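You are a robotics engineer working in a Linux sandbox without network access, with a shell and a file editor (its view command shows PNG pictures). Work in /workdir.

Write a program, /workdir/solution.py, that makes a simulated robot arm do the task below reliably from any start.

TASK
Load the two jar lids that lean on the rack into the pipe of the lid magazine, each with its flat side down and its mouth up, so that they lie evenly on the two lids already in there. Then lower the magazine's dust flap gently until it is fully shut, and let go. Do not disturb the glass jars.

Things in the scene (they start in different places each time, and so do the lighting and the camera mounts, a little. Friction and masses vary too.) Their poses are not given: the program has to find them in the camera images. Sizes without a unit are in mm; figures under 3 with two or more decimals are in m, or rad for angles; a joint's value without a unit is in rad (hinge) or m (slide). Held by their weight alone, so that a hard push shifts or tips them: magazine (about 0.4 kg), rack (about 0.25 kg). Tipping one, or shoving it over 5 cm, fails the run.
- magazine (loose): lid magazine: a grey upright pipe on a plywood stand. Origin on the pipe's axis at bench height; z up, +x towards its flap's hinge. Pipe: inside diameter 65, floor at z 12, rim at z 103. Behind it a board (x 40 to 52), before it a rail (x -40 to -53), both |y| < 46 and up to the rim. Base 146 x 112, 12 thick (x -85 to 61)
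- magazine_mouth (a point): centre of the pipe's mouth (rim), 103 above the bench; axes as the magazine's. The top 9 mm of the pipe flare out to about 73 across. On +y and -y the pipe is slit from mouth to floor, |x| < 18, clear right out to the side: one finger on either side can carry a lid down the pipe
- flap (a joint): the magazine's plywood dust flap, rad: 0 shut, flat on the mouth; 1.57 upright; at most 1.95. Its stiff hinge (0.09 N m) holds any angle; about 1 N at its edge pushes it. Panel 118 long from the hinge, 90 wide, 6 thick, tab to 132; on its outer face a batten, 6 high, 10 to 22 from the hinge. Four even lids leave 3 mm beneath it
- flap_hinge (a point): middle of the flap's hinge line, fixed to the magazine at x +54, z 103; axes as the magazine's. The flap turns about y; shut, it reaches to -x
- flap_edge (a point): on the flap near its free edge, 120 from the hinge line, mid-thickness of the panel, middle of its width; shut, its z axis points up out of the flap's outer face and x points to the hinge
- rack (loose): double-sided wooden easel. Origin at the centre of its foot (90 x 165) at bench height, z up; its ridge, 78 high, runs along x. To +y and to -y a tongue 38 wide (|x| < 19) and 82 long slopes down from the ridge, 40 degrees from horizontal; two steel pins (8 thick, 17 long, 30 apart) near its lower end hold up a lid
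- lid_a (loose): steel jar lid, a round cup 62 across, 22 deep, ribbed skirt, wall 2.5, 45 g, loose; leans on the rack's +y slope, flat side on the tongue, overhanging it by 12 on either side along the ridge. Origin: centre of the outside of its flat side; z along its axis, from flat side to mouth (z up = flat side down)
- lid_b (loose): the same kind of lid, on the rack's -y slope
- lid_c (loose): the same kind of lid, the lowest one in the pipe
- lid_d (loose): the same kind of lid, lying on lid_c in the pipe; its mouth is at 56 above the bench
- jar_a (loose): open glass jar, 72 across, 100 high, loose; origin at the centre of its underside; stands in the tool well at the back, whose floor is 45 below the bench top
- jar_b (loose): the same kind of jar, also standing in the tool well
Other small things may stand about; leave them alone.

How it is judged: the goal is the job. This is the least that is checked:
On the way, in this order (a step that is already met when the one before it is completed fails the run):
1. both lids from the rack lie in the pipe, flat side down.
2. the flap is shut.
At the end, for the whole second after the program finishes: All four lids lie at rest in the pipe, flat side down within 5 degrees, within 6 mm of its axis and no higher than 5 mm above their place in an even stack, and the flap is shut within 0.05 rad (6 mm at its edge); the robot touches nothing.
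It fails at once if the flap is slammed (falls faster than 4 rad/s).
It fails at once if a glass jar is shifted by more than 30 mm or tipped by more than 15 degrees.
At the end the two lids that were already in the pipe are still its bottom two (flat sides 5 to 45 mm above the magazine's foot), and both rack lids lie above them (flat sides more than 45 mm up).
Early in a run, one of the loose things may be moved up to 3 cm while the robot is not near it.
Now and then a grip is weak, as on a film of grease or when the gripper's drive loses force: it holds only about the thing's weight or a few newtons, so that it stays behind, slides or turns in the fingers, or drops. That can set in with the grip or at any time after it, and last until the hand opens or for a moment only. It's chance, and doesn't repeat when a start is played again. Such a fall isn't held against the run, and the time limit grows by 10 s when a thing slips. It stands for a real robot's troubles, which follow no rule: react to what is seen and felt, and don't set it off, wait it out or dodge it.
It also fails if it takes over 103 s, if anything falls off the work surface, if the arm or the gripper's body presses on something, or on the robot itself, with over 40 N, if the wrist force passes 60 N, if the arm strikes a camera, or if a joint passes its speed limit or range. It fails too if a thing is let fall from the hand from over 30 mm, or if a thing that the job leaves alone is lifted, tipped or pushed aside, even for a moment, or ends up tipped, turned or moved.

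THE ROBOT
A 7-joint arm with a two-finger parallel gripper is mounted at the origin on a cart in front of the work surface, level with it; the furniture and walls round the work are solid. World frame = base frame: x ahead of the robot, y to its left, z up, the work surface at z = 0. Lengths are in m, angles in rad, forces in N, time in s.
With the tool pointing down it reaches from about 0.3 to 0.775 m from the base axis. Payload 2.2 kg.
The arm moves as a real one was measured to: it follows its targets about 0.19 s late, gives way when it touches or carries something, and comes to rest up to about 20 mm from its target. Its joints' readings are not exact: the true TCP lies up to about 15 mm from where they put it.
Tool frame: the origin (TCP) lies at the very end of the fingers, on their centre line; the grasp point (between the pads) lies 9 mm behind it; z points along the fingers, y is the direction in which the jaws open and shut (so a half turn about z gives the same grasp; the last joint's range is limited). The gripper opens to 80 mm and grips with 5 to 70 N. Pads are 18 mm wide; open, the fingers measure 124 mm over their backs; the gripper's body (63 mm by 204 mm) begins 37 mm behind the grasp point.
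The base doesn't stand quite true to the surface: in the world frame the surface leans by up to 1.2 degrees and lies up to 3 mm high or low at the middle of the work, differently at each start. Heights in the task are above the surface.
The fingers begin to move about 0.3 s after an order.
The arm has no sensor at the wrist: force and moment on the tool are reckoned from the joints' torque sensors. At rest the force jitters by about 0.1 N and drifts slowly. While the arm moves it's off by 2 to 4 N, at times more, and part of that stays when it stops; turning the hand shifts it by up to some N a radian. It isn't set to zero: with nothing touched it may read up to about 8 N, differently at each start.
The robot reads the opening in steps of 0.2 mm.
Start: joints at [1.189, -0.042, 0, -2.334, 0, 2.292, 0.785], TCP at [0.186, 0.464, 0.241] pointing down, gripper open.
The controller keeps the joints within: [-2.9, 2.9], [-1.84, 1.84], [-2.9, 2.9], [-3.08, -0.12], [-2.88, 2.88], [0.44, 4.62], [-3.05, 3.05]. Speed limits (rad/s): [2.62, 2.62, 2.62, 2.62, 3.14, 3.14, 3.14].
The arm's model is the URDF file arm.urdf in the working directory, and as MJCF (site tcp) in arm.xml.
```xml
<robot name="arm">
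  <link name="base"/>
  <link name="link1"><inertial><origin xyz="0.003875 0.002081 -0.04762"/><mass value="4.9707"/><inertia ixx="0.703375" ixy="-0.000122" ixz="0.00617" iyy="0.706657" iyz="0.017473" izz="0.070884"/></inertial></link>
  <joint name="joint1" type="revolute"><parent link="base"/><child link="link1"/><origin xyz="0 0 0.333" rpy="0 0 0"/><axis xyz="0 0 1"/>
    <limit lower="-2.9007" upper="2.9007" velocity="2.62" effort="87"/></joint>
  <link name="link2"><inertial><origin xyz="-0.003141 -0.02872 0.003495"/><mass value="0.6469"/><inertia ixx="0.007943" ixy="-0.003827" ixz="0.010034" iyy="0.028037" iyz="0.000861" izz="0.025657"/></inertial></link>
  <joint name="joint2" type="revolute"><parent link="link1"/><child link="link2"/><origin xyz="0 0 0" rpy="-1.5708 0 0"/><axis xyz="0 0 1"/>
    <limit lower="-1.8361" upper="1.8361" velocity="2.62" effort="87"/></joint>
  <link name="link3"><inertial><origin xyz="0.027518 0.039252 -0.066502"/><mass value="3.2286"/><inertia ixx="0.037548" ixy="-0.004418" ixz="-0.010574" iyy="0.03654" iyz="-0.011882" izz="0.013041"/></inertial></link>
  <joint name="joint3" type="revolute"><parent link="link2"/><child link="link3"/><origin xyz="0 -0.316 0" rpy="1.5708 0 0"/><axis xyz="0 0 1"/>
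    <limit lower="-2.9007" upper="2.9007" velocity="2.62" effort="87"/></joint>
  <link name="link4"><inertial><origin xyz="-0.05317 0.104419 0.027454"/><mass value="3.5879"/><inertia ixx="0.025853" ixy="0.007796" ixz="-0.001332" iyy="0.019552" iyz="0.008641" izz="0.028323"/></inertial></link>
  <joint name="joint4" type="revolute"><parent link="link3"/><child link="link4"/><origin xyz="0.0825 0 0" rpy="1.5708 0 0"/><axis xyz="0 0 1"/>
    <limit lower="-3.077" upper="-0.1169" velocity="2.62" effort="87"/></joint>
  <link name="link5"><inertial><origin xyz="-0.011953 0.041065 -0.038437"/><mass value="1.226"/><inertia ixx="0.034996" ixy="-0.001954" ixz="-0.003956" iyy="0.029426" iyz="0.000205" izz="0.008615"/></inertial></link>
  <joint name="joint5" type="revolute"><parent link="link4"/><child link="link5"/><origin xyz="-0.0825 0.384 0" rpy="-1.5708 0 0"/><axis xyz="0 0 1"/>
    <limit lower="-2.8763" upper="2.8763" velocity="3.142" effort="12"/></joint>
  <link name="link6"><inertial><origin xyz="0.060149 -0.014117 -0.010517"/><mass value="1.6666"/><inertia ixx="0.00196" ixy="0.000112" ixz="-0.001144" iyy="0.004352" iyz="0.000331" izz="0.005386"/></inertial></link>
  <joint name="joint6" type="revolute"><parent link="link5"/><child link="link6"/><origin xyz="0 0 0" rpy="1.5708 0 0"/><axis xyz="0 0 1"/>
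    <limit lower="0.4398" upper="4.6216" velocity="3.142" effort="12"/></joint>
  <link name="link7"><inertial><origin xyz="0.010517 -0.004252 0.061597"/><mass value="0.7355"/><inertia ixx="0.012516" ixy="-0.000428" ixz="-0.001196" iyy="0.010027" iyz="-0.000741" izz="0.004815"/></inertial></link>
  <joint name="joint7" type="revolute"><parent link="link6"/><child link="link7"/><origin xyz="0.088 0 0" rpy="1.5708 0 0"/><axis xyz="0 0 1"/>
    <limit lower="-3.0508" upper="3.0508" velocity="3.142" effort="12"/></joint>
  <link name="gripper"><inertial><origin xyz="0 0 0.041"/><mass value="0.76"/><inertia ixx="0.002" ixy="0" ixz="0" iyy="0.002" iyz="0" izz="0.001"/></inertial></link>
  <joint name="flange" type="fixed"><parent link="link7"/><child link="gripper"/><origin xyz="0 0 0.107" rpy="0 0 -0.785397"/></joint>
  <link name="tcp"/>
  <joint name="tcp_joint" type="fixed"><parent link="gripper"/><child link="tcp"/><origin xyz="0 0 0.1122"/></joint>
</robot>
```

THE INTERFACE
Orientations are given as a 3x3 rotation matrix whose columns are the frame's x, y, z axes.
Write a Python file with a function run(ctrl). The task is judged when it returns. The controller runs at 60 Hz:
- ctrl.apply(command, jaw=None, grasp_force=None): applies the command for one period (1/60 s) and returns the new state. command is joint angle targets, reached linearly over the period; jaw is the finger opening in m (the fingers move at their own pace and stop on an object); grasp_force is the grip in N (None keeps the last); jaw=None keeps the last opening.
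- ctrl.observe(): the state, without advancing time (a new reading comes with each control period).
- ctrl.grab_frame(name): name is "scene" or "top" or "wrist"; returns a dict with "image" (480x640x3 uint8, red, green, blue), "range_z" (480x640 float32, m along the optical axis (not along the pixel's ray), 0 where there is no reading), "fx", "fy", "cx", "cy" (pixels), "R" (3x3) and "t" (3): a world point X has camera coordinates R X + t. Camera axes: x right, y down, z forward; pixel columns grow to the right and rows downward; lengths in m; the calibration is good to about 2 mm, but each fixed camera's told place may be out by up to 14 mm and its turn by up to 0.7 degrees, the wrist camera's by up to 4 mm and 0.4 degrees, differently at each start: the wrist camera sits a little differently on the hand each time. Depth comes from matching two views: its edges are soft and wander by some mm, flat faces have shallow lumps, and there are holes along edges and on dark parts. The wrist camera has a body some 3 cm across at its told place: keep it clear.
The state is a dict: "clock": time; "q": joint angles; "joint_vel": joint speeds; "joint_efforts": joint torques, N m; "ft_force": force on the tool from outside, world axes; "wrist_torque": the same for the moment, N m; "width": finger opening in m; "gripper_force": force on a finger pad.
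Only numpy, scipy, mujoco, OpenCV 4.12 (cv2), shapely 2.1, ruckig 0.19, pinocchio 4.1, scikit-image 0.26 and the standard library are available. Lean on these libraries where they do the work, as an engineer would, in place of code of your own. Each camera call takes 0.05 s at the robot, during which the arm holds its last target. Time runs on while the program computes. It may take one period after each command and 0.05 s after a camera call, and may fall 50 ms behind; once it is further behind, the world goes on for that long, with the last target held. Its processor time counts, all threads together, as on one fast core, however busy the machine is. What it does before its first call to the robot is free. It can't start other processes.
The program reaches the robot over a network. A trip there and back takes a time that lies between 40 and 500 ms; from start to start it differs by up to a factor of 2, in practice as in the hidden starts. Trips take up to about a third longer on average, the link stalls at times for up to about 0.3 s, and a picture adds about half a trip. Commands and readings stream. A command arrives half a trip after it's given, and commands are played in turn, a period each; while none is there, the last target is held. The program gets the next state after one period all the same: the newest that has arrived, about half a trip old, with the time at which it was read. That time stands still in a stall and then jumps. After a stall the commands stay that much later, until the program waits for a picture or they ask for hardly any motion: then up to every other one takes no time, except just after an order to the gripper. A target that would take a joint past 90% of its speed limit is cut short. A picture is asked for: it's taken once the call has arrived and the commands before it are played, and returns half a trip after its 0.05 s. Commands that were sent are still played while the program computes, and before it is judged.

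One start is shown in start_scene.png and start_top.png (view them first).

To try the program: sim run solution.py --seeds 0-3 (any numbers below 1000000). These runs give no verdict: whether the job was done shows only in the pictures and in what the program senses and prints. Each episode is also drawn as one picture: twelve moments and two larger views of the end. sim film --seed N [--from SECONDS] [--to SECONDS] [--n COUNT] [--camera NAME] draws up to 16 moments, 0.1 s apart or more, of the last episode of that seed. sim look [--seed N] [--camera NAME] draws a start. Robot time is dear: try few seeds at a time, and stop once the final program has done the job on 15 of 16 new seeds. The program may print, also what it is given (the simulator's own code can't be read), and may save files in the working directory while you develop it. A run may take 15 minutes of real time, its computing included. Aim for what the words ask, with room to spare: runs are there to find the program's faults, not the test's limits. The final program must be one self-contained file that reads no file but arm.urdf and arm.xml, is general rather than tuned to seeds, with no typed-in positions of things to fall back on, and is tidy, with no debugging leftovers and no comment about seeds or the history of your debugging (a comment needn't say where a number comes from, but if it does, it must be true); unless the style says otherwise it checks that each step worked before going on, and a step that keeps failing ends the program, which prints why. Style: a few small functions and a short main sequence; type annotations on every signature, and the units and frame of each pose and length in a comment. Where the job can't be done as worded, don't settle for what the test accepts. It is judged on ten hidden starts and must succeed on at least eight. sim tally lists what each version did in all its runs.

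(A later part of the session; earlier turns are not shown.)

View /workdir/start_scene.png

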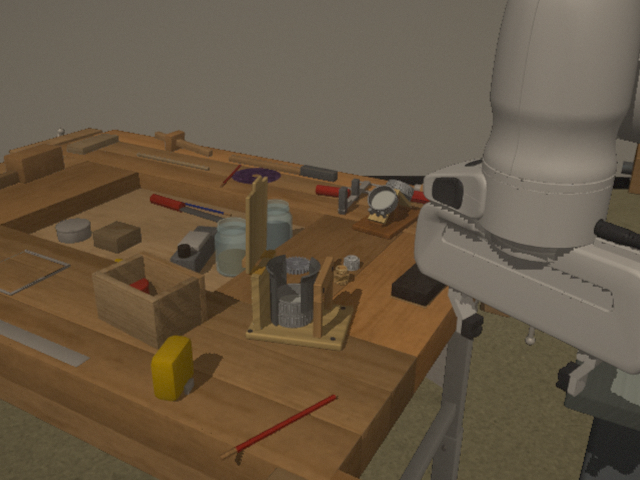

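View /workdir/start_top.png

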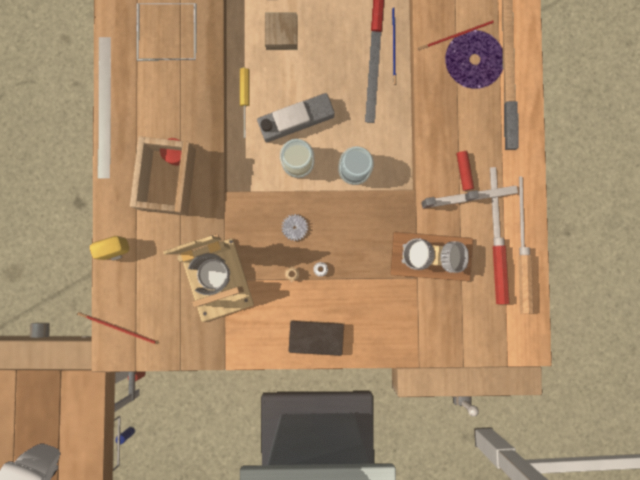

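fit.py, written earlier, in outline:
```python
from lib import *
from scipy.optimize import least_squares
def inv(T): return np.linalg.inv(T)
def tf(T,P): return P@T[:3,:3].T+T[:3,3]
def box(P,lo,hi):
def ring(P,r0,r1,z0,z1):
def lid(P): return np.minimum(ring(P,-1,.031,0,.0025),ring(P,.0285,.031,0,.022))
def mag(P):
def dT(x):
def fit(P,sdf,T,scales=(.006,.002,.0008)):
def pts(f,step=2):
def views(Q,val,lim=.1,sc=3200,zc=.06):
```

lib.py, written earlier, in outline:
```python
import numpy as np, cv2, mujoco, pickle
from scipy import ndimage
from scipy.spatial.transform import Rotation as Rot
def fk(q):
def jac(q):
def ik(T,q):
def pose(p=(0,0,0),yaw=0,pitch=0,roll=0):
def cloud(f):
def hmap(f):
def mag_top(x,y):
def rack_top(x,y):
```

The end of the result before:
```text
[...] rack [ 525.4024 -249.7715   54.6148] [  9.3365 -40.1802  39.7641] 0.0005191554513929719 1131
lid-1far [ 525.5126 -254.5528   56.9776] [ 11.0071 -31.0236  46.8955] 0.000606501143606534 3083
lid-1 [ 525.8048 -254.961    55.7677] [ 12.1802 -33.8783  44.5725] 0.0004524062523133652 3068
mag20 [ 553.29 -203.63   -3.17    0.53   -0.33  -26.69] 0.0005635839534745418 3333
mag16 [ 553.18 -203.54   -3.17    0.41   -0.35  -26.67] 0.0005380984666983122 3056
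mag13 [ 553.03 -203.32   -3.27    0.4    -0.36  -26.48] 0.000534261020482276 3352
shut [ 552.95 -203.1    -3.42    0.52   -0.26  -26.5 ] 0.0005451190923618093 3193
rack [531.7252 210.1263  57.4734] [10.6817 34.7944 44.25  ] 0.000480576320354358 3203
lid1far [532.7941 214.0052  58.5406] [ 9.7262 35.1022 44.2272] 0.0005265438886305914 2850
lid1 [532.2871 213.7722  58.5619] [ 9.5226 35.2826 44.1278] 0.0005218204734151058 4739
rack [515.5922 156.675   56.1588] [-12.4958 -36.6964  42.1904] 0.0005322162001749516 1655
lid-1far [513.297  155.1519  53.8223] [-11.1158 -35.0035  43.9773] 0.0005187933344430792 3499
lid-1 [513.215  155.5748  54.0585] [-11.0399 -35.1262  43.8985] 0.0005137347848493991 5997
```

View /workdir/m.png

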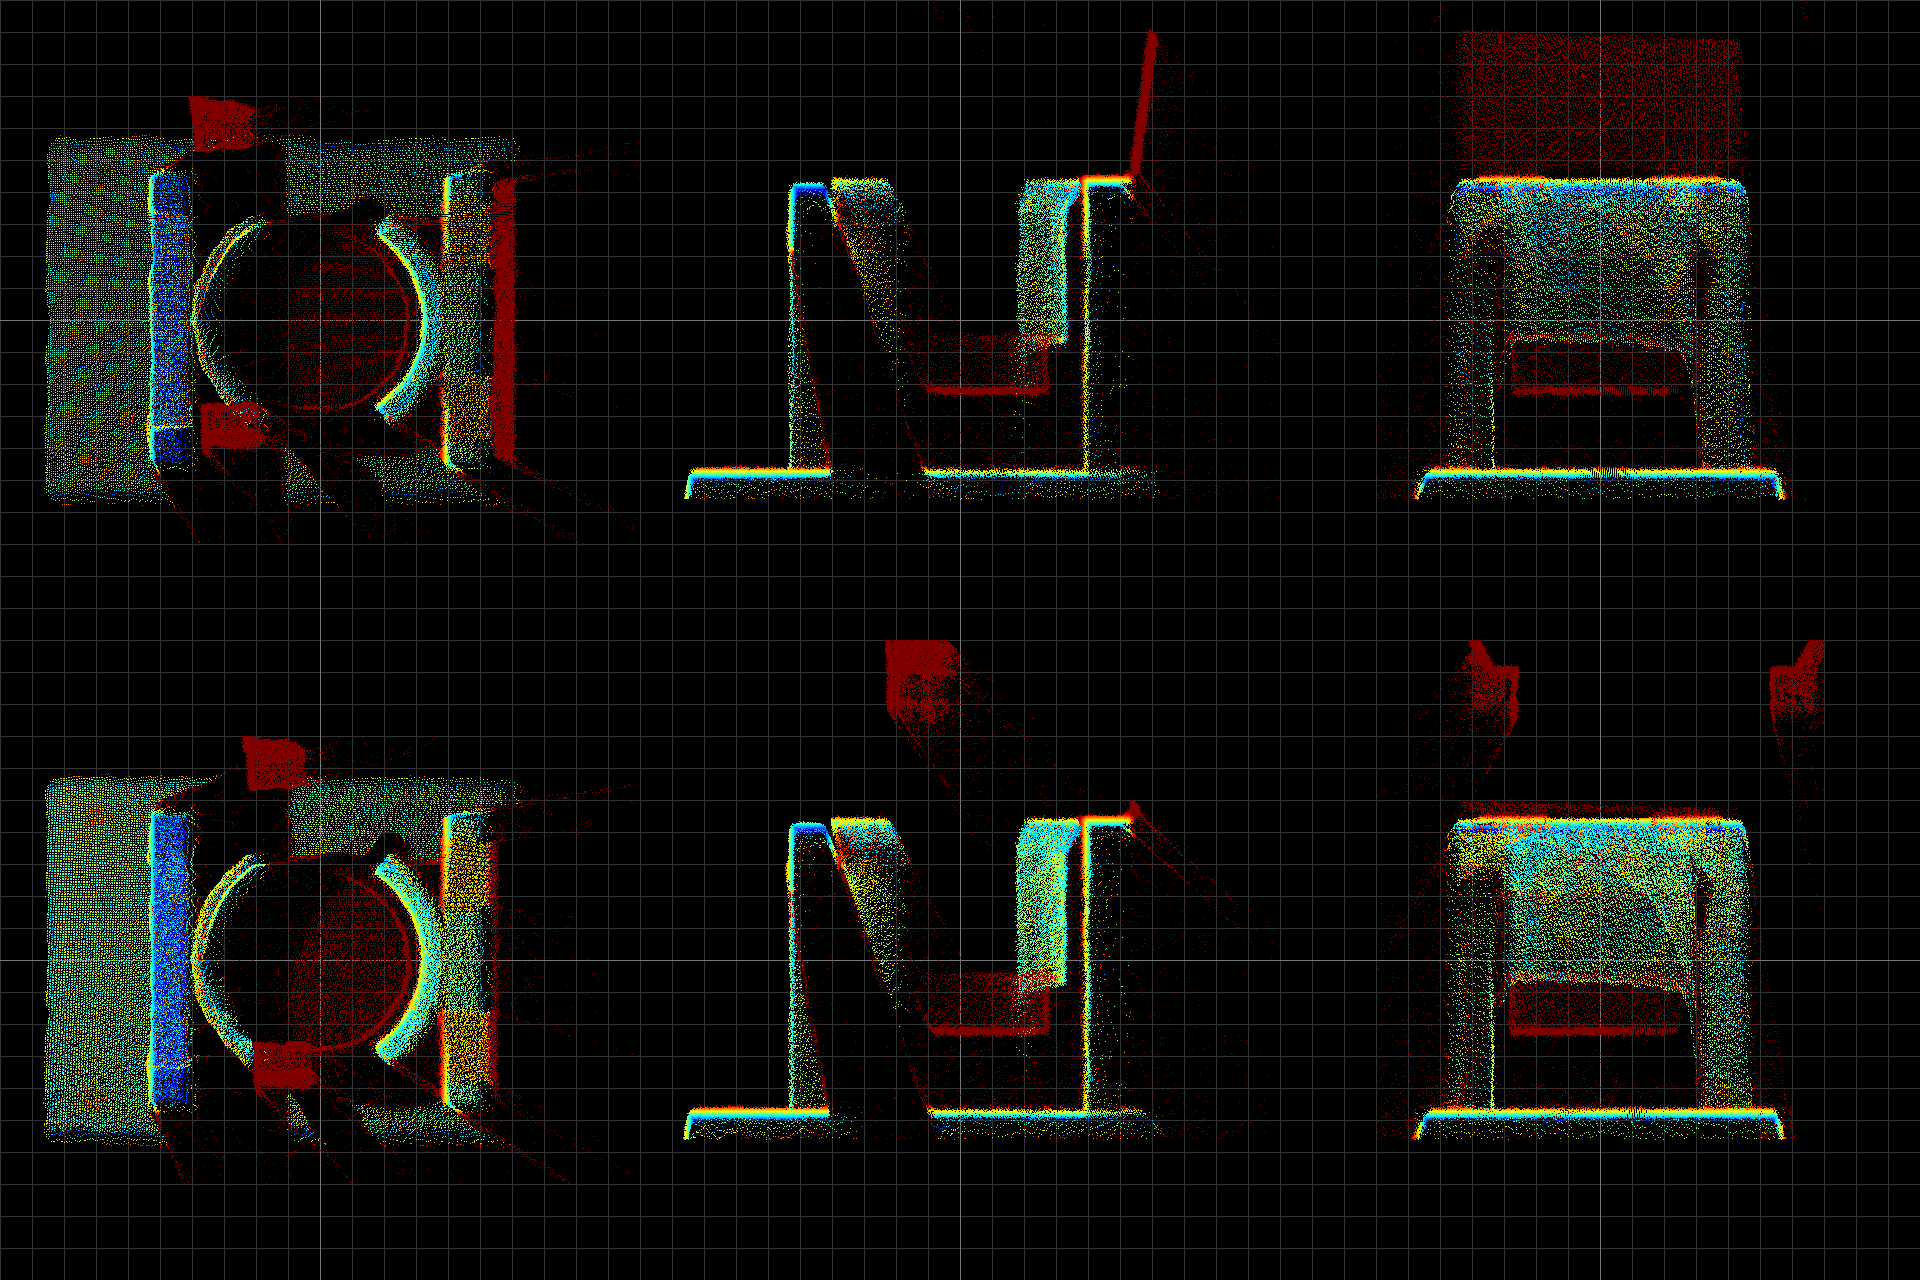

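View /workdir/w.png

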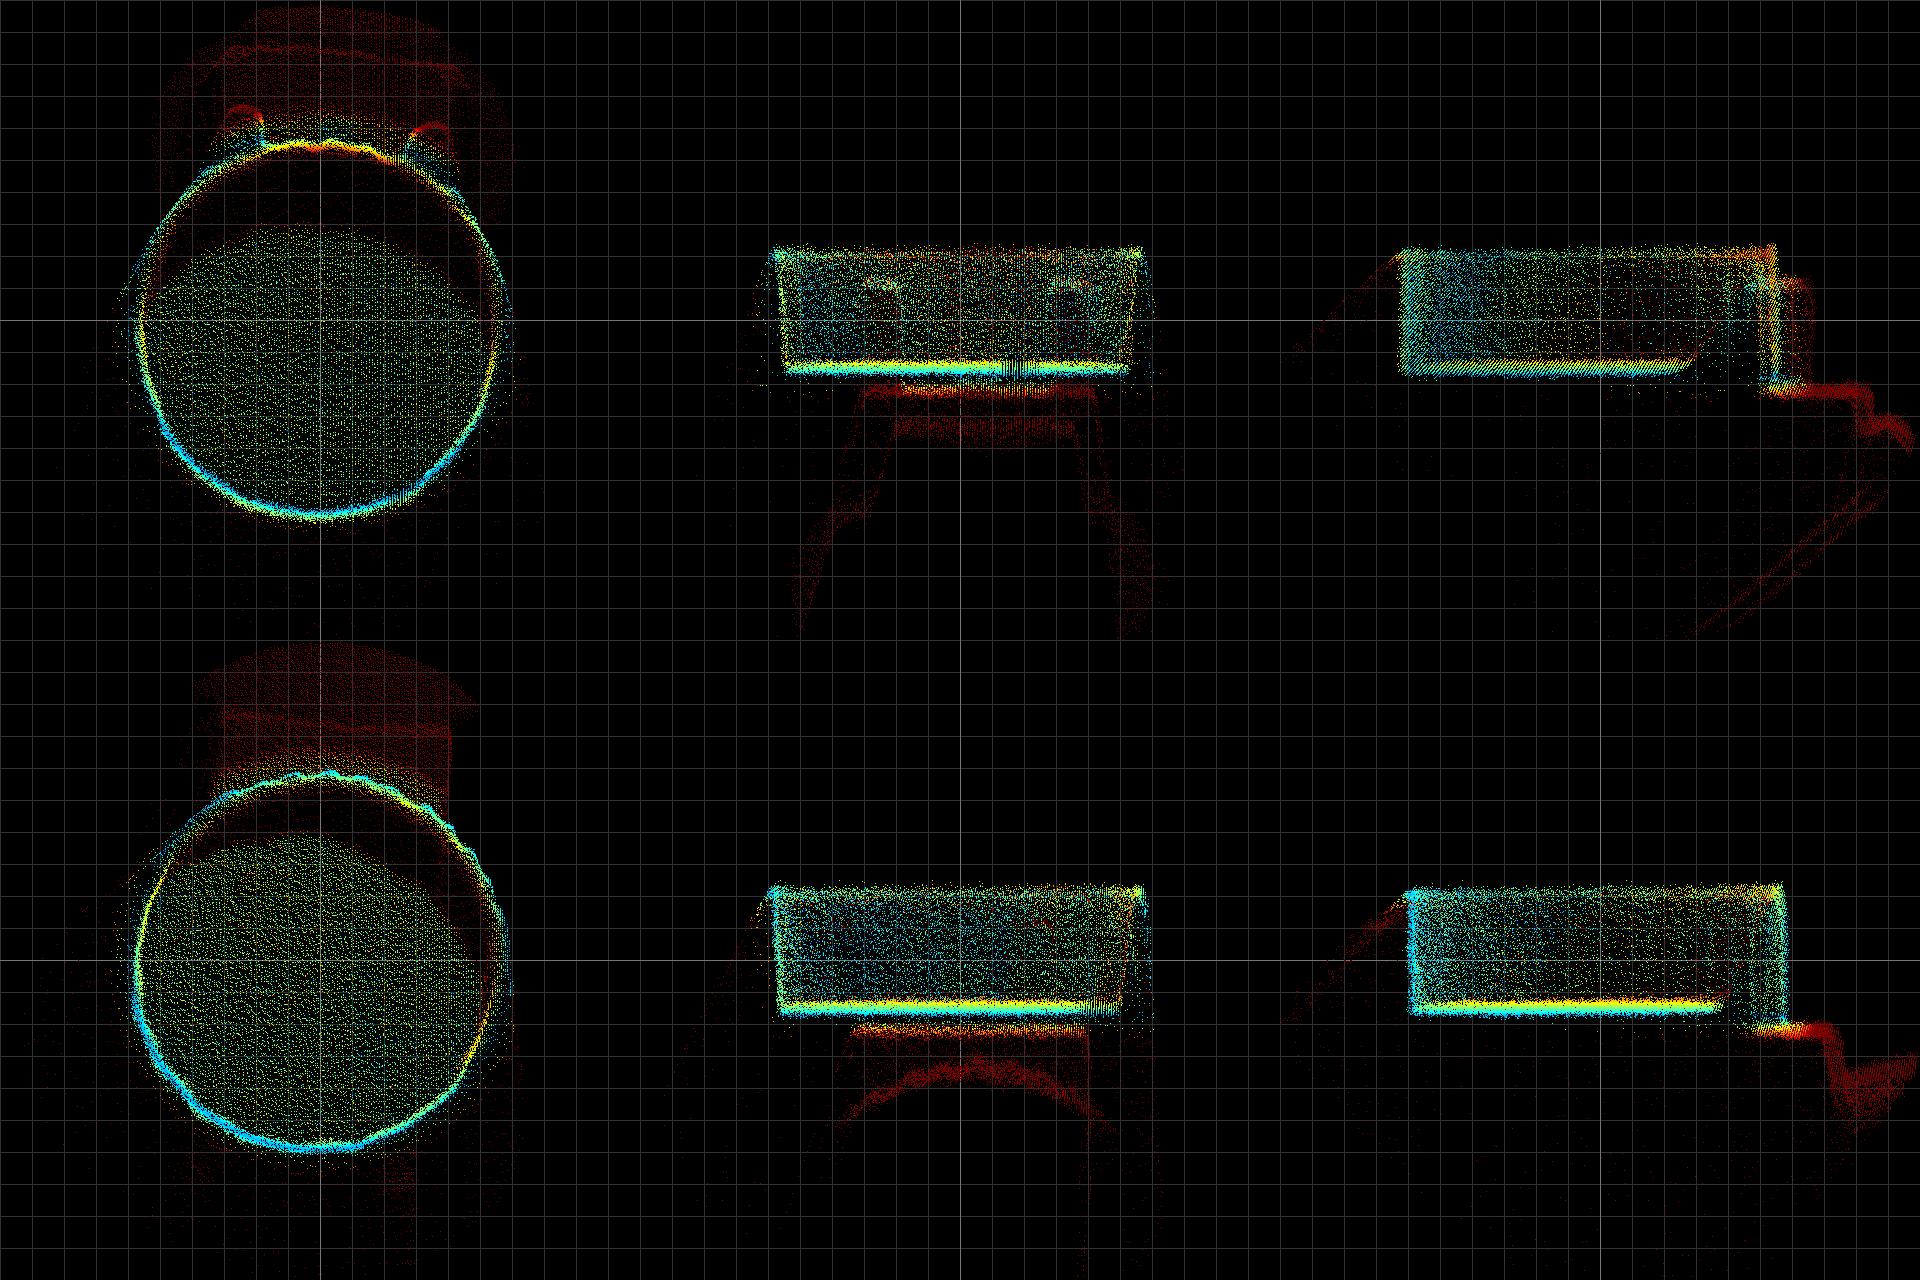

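```bash
cd /workdir; rm pics/look_*; for s in $(seq 7 30); do sim look --seed $s --camera top | cut -d' ' -f2; done > looks.txt; python3 -c "
import cv2,numpy as np
im=[cv2.imread(l.strip())[130:380,80:560] for l in open('looks.txt')]
cv2.imwrite('m.png',np.vstack([np.hstack(im[i:i+4]) for i in range(0,24,4)]))"
cat > a5.py <<'E'
from fit import *
ims=[]
for s in range(1,7):
    o=pickle.load(open(f'data/s{s}.pkl','rb'));Q=tf(inv(fk(o['s']['q'])),pts(o['wrist'],1));Q=Q[np.linalg.norm(Q,axis=1)<.09]
    out=[]
    for sg in(1,-1):
        A=Q*[1,sg,1];A=A[A[:,1]>0]
        fr=A[(A[:,2]>-.015)&(A[:,2]<-.004)&(A[:,1]>.042)&(A[:,1]<.047)&(A[:,0]>.003)]
        inn=A[(A[:,2]>-.015)&(A[:,2]<-.004)&(abs(A[:,0])<.005)&(A[:,1]<.046)]
        tip=A[(A[:,0]>.005)&(A[:,1]>.041)&(A[:,1]<.047)]
        out+=[np.median(fr[:,0]),sg*np.median(inn[:,1]),np.percentile(tip[:,2],98)]
    print(s,np.array(out)*1000)
    if s<3: ims.append(views(Q,Q[:,0]*.2,.07,4570,-.02))
cv2.imwrite('w.png',np.vstack(ims))
q0=np.array([-.4,.3,0,-2,0,2.3,-2.7])
T=pose((.53,-.22,.07),np.pi+.3)@pose(roll=np.pi)
for q3 in(-.9,-.6,-.3,0,.3,.6,.9):
    q=q0.copy();q[2]=q3;q[0]-=q3
    for i in range(50):
        C=fk(q);e=np.r_[T[:3,3]-C[:3,3],Rot.from_matrix(T[:3,:3]@C[:3,:3].T).as_rotvec()];J=jac(q);J[:,2]=0;q+=.5*np.linalg.pinv(J)@e
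    print(q)
E
python3 a5.py
```

View /workdir/m.png

View /workdir/w.png

```text
1 [  7.5803  37.8518  -4.1072   7.076  -42.9394  -3.6592]
2 [  5.8624  40.8182  -3.8417   6.1917 -40.031   -3.2624]
3 [  9.571   40.8364  -4.3754   9.6882 -40.0163  -5.4812]
4 [  9.3026  42.1162  -1.5624   9.1218 -41.0732  -0.5288]
5 [ 11.3366  41.7377  -2.2354  11.5547 -39.9765  -1.6237]
6 [  9.0513  42.0173  -5.4031   9.1714 -39.1428  -6.2481]
[ 0.5008  0.7497 -0.9    -2.0659  0.8784  2.3753 -3.6155]
[ 0.221   0.5787 -0.6    -2.1     0.558   2.5189 -3.4246]
[-0.0822  0.4984 -0.3    -2.1207  0.2701  2.5837 -3.2344]
[-0.3935  0.4748  0.     -2.1274 -0.      2.6023 -3.0496]
[-0.7047  0.4984  0.3    -2.1207 -0.2701  2.5837 -2.8649]
[-1.0079  0.5787  0.6    -2.1    -0.558   2.5189 -2.6747]
[-1.2877  0.7497  0.9    -2.0659 -0.8784  2.3753 -2.4837]
```

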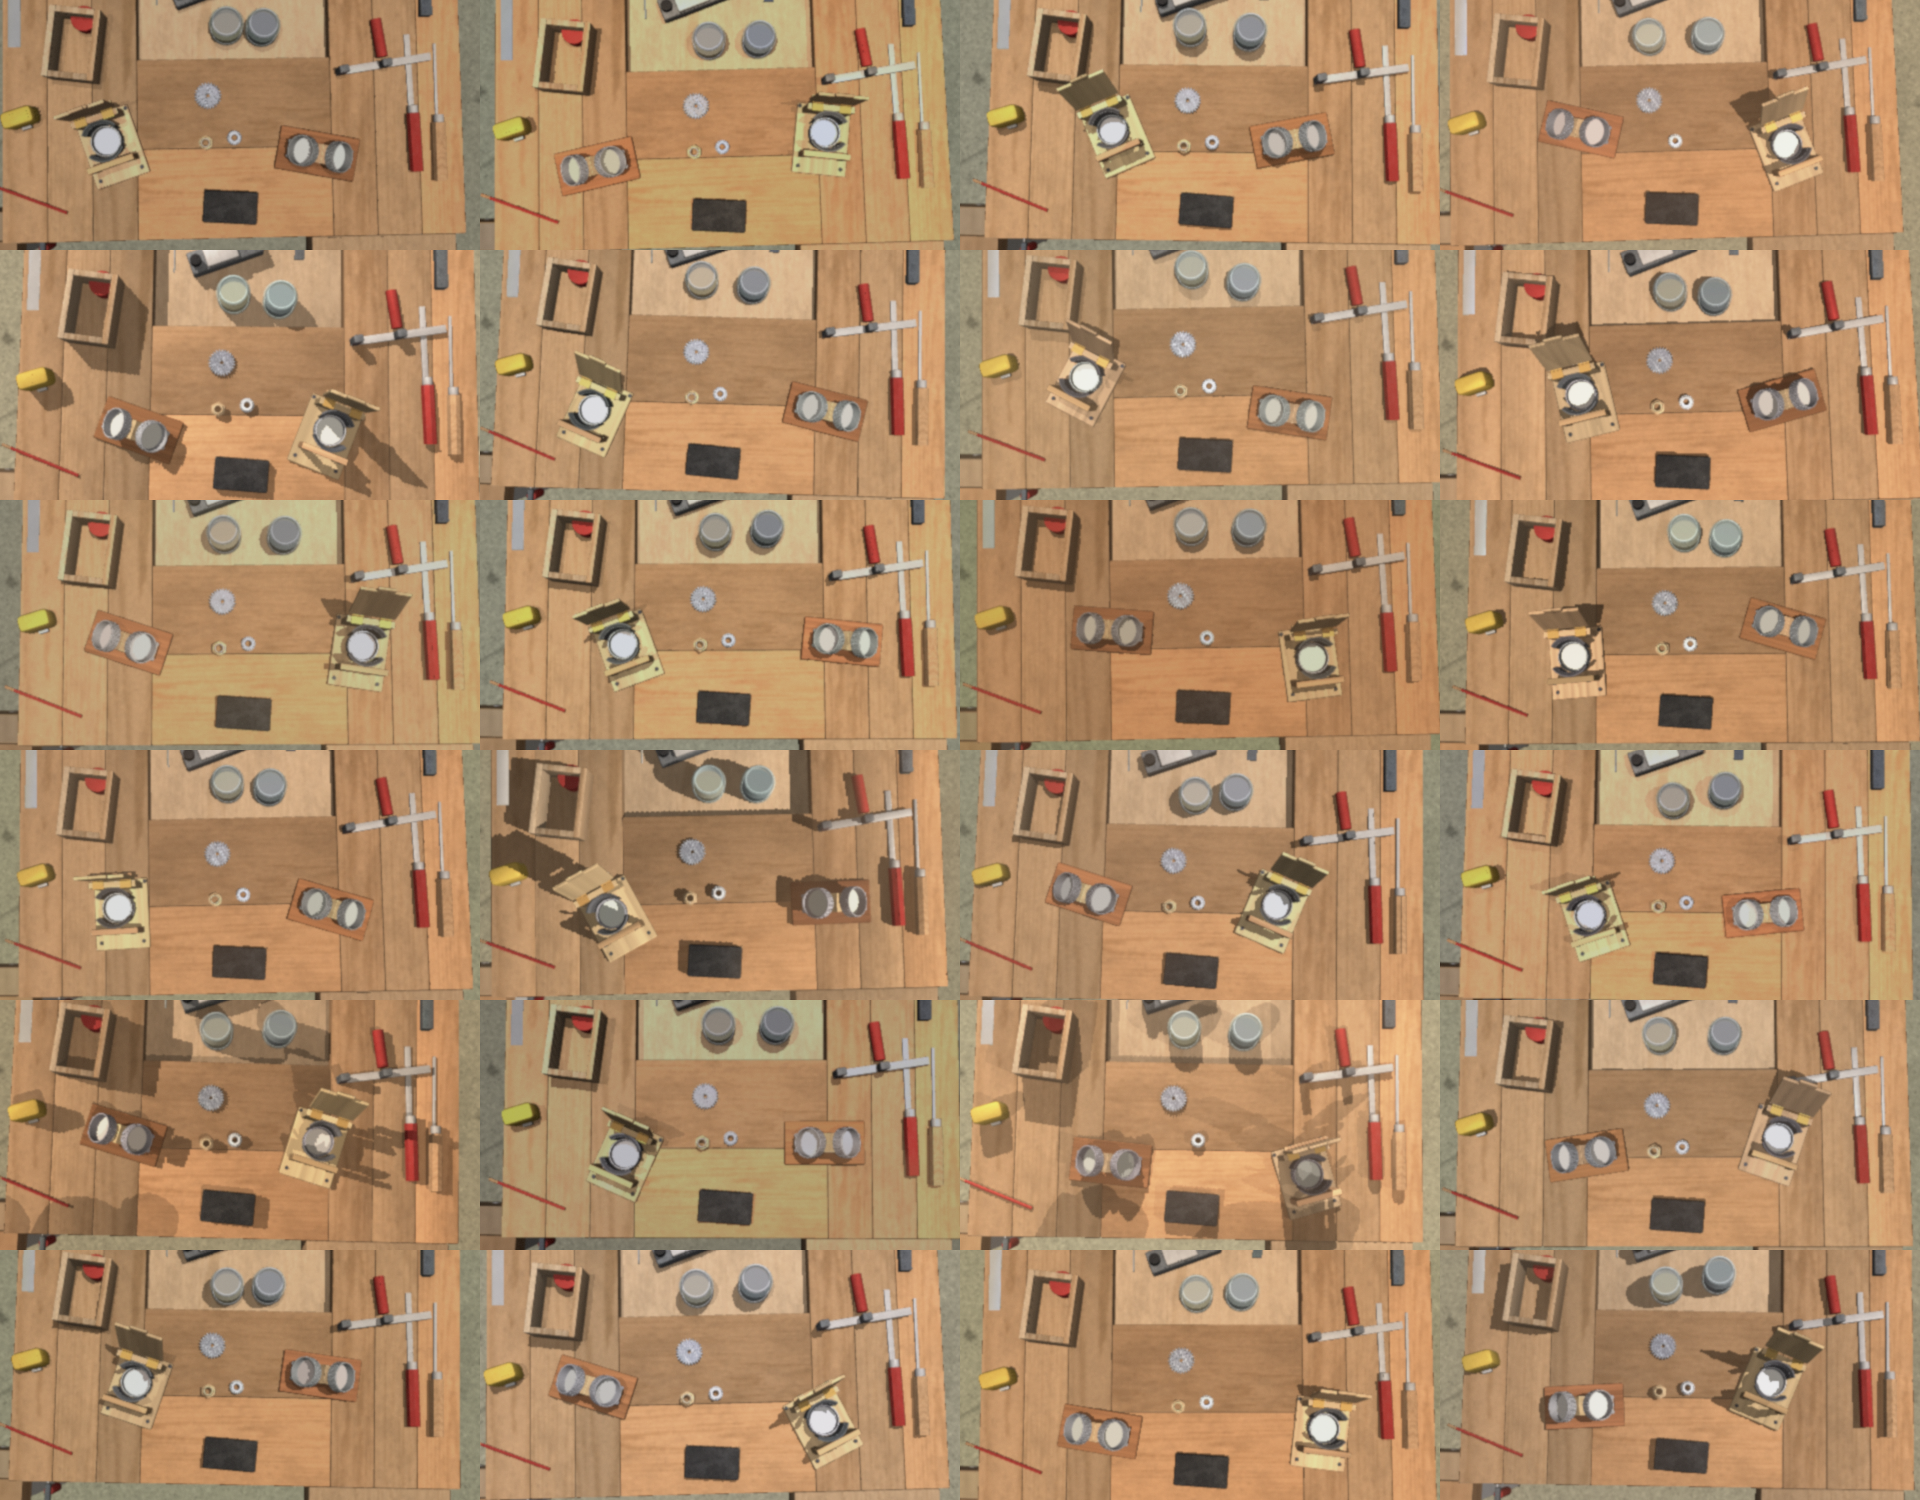

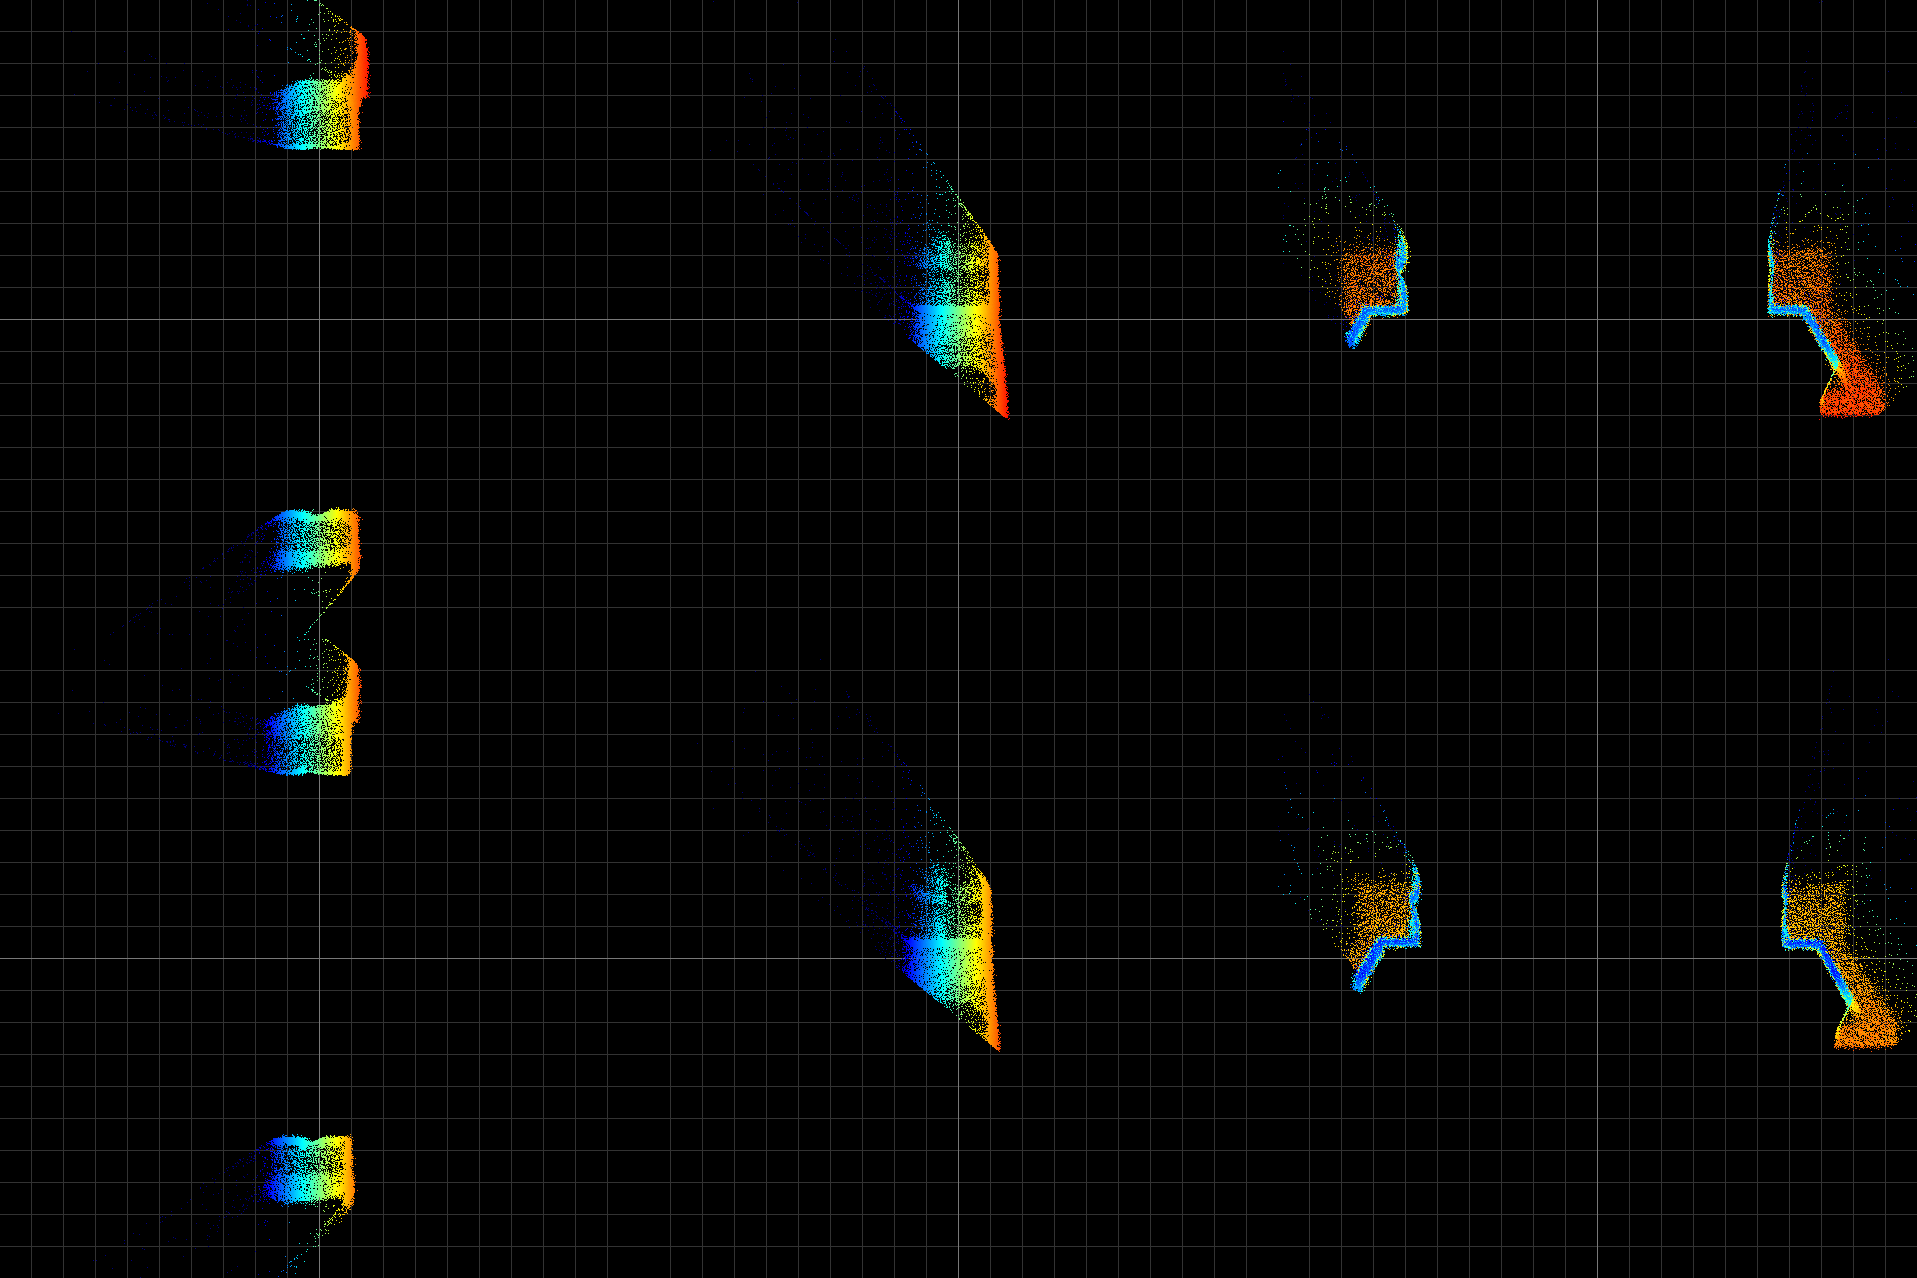

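```bash
cd /workdir; cat > part1.py <<'E'
"""Load the two rack lids into the lid magazine, then shut its dust flap.

Lengths are in m, angles in rad. A Pose is a 4x4 transform, in the world frame unless a comment
says otherwise. The top camera finds things roughly; the wrist camera measures them before each step.
"""
from collections import deque
from dataclasses import dataclass
from typing import Any, Callable, Sequence

import cv2
import mujoco
import numpy as np
from scipy import ndimage
from scipy.spatial import cKDTree
from scipy.spatial.transform import Rotation

Array = np.ndarray
Pose = np.ndarray
Frame = dict[str, Any]  # a picture, as ctrl.grab_frame returns it
inv = np.linalg.inv


class Failure(Exception):
    """A step could not be done; the message says why."""


# ---------------------------------------------------------------- geometry and kinematics

def pose(x: float = 0, y: float = 0, z: float = 0, yaw: float = 0, pitch: float = 0, roll: float = 0) -> Pose:
    """A shift (m), then turns (rad) about z, the new y and the new x."""
    result = np.eye(4)
    result[:3, :3] = Rotation.from_euler("ZYX", [yaw, pitch, roll]).as_matrix()
    result[:3, 3] = x, y, z
    return result


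def carry(transform: Pose, points: Array) -> Array:
    """Points (m) given in the transform's own frame, in its parent frame."""
    return points @ transform[:3, :3].T + transform[:3, 3]


def tilt(transform: Pose) -> float:
    """Angle (rad) between the transform's z axis and its parent frame's."""
    return float(np.arccos(np.clip(transform[2, 2], -1, 1)))


MODEL = mujoco.MjModel.from_xml_path("arm.xml")
DATA = mujoco.MjData(MODEL)
JOINT_RANGE = MODEL.jnt_range + [0.06, -0.06]  # rad, with a margin
DOWN = pose(roll=np.pi)  # turns a z-up frame into a tool frame that points down at it


def kinematics(q: Array) -> tuple[Pose, Array]:
    """The TCP's pose and its 6x7 Jacobian (world axes) at joint angles q."""
    DATA.qpos[:] = q
    mujoco.mj_kinematics(MODEL, DATA)
    mujoco.mj_comPos(MODEL, DATA)
    tcp, jacobian = np.eye(4), np.zeros((6, 7))
    tcp[:3, :3], tcp[:3, 3] = DATA.site_xmat[0].reshape(3, 3), DATA.site_xpos[0]
    mujoco.mj_jacSite(MODEL, DATA, jacobian[:3], jacobian[3:], 0)
    return tcp, jacobian


def solve_joints(tcp: Pose) -> Array | None:
    """Joint angles for a TCP pose, or None. The elbow swings out only to keep the last joint in range."""
    bearing = np.arctan2(tcp[1, 3], tcp[0, 3])
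    twist = (np.pi / 4 + bearing - np.arctan2(tcp[1, 0], tcp[0, 0]) + 3.7) % (2 * np.pi) - 3.7
    q = np.array([bearing, 0.3, 0, -2.0, 0, 2.3, twist])
    for _ in range(80):
        now, jacobian = kinematics(q)
        error = np.r_[tcp[:3, 3] - now[:3, 3], cv2.Rodrigues(tcp[:3, :3] @ now[:3, :3].T)[0].ravel()]
        slope = 8.0 * (q[6] < -2.8)  # rad of joint 3 for each rad of joint 7 beyond -2.8
        rows = np.vstack([jacobian, [0, 0, 1, 0, 0, 0, slope]])
        error = np.r_[error, slope * (-2.8 - q[6]) - q[2]]
        if abs(error).max() < 1e-5:
            return q if ((q > JOINT_RANGE[:, 0]) & (q < JOINT_RANGE[:, 1])).all() else None
        step = np.linalg.solve(rows.T @ rows + 1e-5 * np.eye(7), rows.T @ error)
        q = q + step * min(1, 0.3 / abs(step).max())
    return None


# ---------------------------------------------------------------- motion

DT = 1 / 60  # s
JOINT_SPEED = np.array([1.1, 1.0, 1.1, 1.1, 1.5, 1.5, 2.0])  # rad/s
# The arm acts as springs and dampers in its joints and at its flange, with dry friction and a steady sag.
JOINT_SPRING = np.diag([40.0, 30, 50, 25, 35, 25, 10])  # N m/rad
JOINT_DAMPER = np.diag([4.0, 6, 5, 5, 3, 2, 1])  # N m s/rad
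FLANGE_SPRING = np.diag([400.0] * 3 + [15.0] * 3)  # N/m, N m/rad
FLANGE_DAMPER = np.diag([37.0] * 3 + [2.0] * 3)  # N s/m, N m s/rad
FRICTION = np.array([0.77, 1.15, 0.6, 0.9, 0.74, 0.82, 0.43])  # N m
SAG = np.array([0.2, -1.9, 0.15, 0.85, 0.06, 0.03, 0.05])  # N m
FLANGE_TO_TCP = 0.1122  # m
OPEN = 0.08  # m between the pads


class Arm:
    """Streams joint targets that make up for the arm's lag, friction and sag."""

    def __init__(self, ctrl: Any) -> None:
        self.ctrl = ctrl
        self.state = ctrl.observe()
        self.wanted = deque([np.array(self.state["q"])] * 60, maxlen=60)  # joint angles, newest first
        self.delay = 12.0  # periods from a command to its reading
        self.trim = np.zeros(7)  # N m, integral of the tracking error
        self.jaw, self.force = OPEN, 20.0  # m, N
        self.last_held = self.tcp[:3, 3]  # m, world: where the fingers were last open wide enough for a lid

    @property
    def tcp(self) -> Pose:
        return kinematics(self.state["q"])[0]

    def step(self, q: Array, speed: Array, acceleration: Array, soft: bool) -> None:
        """One period towards q. A soft step doesn't fight what stands in the way."""
        self.wanted.appendleft(q)
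        if abs(self.state["joint_vel"]).max() > 0.5:
            self.delay += 0.1 * (abs(np.array(self.wanted) - self.state["q"]).sum(1).argmin() - self.delay)
        tcp, jacobian = kinematics(q)
        jacobian[:3] += np.cross(jacobian[3:].T, -FLANGE_TO_TCP * tcp[:3, 2]).T
        spring = JOINT_SPRING + jacobian.T @ FLANGE_SPRING @ jacobian
        damper = JOINT_DAMPER + jacobian.T @ FLANGE_DAMPER @ jacobian
        inertial = np.zeros(7)
        mujoco.mj_crb(MODEL, DATA)
        mujoco.mj_mulM(MODEL, DATA, inertial, acceleration)
        past = min(round(self.delay), 58)
        slow = abs(self.wanted[past] - self.wanted[past + 1]).max() < 0.2 * DT
        error = (self.wanted[past] - self.state["q"]) * (slow and not soft)
        self.trim = np.clip(self.trim + 1.2 * DT * spring @ error, -0.6 * FRICTION, 0.6 * FRICTION)
        urge = np.clip(speed / 0.006, -1, 1) + np.clip(error / 0.0012, -0.9, 0.9) * (abs(speed) < 0.006)
        torque = damper @ speed + inertial + FRICTION * np.clip(urge, -1, 1) + SAG + self.trim
        target = np.clip(q + np.linalg.solve(spring, torque), *MODEL.jnt_range.T)
        self.state = self.ctrl.apply(target, jaw=self.jaw, grasp_force=self.force)
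        if self.state["width"] > 0.055:
            self.last_held = self.tcp[:3, 3]

    def move(self, path: Sequence[Pose], speed: float = 0.45, soft: bool = False) -> None:
        """Pass through the TCP poses, rounding the corners, at no more than speed (m/s)."""
        knots = [self.wanted[0]] + [solve_joints(tcp) for tcp in path]
        if any(q is None for q in knots):
            raise Failure("a pose is out of the arm's reach")
        places = np.array([kinematics(q)[0][:3, 3] for q in knots])  # m, world
        spans = np.maximum((abs(np.diff(knots, axis=0)) / JOINT_SPEED).max(1),
                           np.linalg.norm(np.diff(places, axis=0), axis=1) / speed)  # s
        times = np.r_[0, np.cumsum(np.maximum(spans, 0.1))]
        clock = np.arange(-0.3, times[-1] + 0.3, DT)
        angles = np.array([np.interp(clock, times, joint) for joint in np.transpose(knots)]).T
        window = np.hanning(33)
        angles = ndimage.convolve1d(angles, window / window.sum(), axis=0, mode="nearest")
        speeds = np.gradient(angles, DT, axis=0)
        for q, velocity, acceleration in zip(angles, speeds, np.gradient(speeds, DT, axis=0)):
            self.step(q, velocity, acceleration, soft)

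    def hold(self, seconds: float, soft: bool = True) -> None:
        for _ in range(round(seconds / DT)):
            self.step(self.wanted[0], np.zeros(7), np.zeros(7), soft)

    def settle(self, tolerance: float = 0.0008, seconds: float = 1.2) -> float:
        """Wait until the TCP rests within tolerance (m) of its goal; returns the distance left (m)."""
        goal = kinematics(self.wanted[0])[0][:3, 3]
        self.hold(self.delay * DT - 0.05, soft=False)
        for _ in range(round(seconds / DT)):
            if np.linalg.norm(self.tcp[:3, 3] - goal) < tolerance and abs(self.state["joint_vel"]).max() < 0.02:
                break
            self.hold(DT, soft=False)
        return float(np.linalg.norm(self.tcp[:3, 3] - goal))

    def grip(self, jaw: float, force: float = 40.0) -> float:
        """Move the fingers towards an opening (m) until they stop; returns the opening reached (m)."""
        self.jaw, self.force = jaw, force
        self.hold(0.4 + self.delay * DT)
        for _ in range(25):
            before = self.state["width"]
            self.hold(0.12)
            if abs(self.state["width"] - before) < 0.0005:
                break
        return self.state["width"]
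E
cat > armsim.py <<'E'
import numpy as np,mujoco
from collections import deque
exec(open('part1.py').read())
np.set_printoptions(precision=2,suppress=True,linewidth=160)
class Sim:
    def __init__(s,seed,lag=11):
        r=np.random.default_rng(seed);s.r=r
        s.m=mujoco.MjModel.from_xml_path('arm.xml');s.m.opt.timestep=1/960;s.m.opt.gravity[:]=0;s.m.opt.noslip_iterations=20
        s.F=FRICTION*r.uniform(.8,1.2,7);s.b=SAG+r.normal(0,.2,7)*FRICTION
        s.d=mujoco.MjData(s.m);q=np.array([1.189,-0.042,0,-2.334,0,2.292,0.785]);s.d.qpos[:]=q
        s.c=deque([q]*lag);s.t=0;s.log=[];s.vm=0
    def observe(s): return dict(q=s.d.qpos+s.r.normal(0,1e-5,7),joint_vel=s.d.qvel+s.r.normal(0,7e-4,7),width=.08,clock=s.t)
    def apply(s,q,**k):
        s.c.append(q);a=s.c.popleft();b=s.c[0]
        T,J=kinematics(s.d.qpos);J[:3]+=np.cross(J[3:].T,-FLANGE_TO_TCP*T[:3,2]).T
        K=JOINT_SPRING+J.T@FLANGE_SPRING@J;Dm=JOINT_DAMPER+J.T@FLANGE_DAMPER@J
        for i in range(16):
            s.m.dof_frictionloss[:]=s.F*(1+.1*np.exp(-abs(s.d.qvel)/.005))
            s.d.qfrc_applied[:]=K@(a+(b-a)*(i+1)/16-s.d.qpos)-Dm@s.d.qvel-s.b;mujoco.mj_step(s.m,s.d)
        s.t+=DT;s.log.append(T);s.vm=max(s.vm,(abs(q-s.c[-2])*60/[2.62,2.62,2.62,2.62,3.14,3.14,3.14]).max());return s.observe()
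for seed,lag in((0,11),(1,11),(2,14),(3,9),(4,30)):
    S=Sim(seed,lag);a=Arm(S);Mg=pose(.53,-.22,0,.5 if seed%2 else -.3);out=[]
    def go(T,sp=.45,soft=False):
        a.move([T],sp,soft);t=S.t;e=a.settle() if not soft else a.hold(.3) or 0;E=inv(T)@a.tcp
        out.append('%.2fs %.1fmm %.2fd'%(S.t-t,np.linalg.norm(E[:3,3])*1000,np.degrees(tilt(E))))
    H=pose(yaw=np.pi)@DOWN
    go(Mg@pose(-.03,0,.2)@H);go(Mg@pose(-.02,0,.14)@H);go(Mg@pose(0,0,.125)@H);go(Mg@pose(0.002,-.002,.125)@H)
    n=len(S.log);go(Mg@pose(0.002,-.002,.066)@H,.05,True)
    P=carry(inv(Mg),np.array([T[:3,3] for T in S.log[n:]]))[:,:2]-[.002,-.002]
    print(out,abs(P).max(0)*1000,'%.1f'%a.delay,'%.2f'%S.vm)
print(solve_joints(pose(.5,-.25,0.07,.55)@H),solve_joints(pose(.72,-.27,0.21,.55)@H),solve_joints(pose(.72,-.27,0.21,-.3)@H))
E
python3 armsim.py; python3 - <<'E'
from lib import *
o=pickle.load(open('data/s1.pkl','rb'));W=cloud(o['top'])
for v in range(380,480,15): print([tuple(W[v,u].round(2).tolist()) for u in range(470,640,20) if W[v,u,2]>-.5 and o['top']['range_z'][v,u]>0])
E
```

```text
['0.57s 0.4mm 0.17d', '0.33s 0.5mm 0.01d', '0.13s 0.6mm 0.01d', '0.93s 0.8mm 0.13d', '0.30s 0.6mm 0.13d'] [0.67 0.48] 11.0 0.64
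['0.13s 0.4mm 0.31d', '0.27s 0.8mm 0.15d', '0.13s 0.5mm 0.02d', '0.13s 0.3mm 0.05d', '0.30s 0.2mm 0.02d'] [0.93 0.78] 11.0 0.64
['1.38s 1.2mm 0.04d', '0.48s 0.8mm 0.05d', '0.18s 0.3mm 0.07d', '0.18s 0.6mm 0.06d', '0.30s 0.5mm 0.08d'] [1.28 0.64] 14.0 0.64
['0.67s 0.8mm 0.14d', '0.18s 0.7mm 0.08d', '0.18s 0.7mm 0.05d', '0.10s 0.3mm 0.05d', '0.30s 0.2mm 0.05d'] [0.99 0.76] 9.0 0.62
['1.13s 0.6mm 0.13d', '1.65s 1.0mm 0.07d', '0.45s 0.8mm 0.16d', '1.02s 0.8mm 0.06d', '0.30s 0.8mm 0.16d'] [1.3  0.65] 30.0 0.66
[-1.24  0.62  0.75 -2.14 -0.71  2.49 -2.89] [-0.89  1.13  1.09 -1.01 -0.94  1.7  -2.94] [-0.36  0.85  0.   -1.06 -0.    1.91 -2.41]
[(0.3, -0.34, -0.01), (0.3, -0.38, -0.01), (0.3, -0.42, -0.01)]
[(0.26, -0.31, -0.06)]
[]
[]
[]
[(0.01, -0.51, -0.49), (0.0, -0.73, -0.49), (0.01, -0.78, -0.48), (0.0, -0.84, -0.49)]
[(0.01, -0.52, -0.34)]
```

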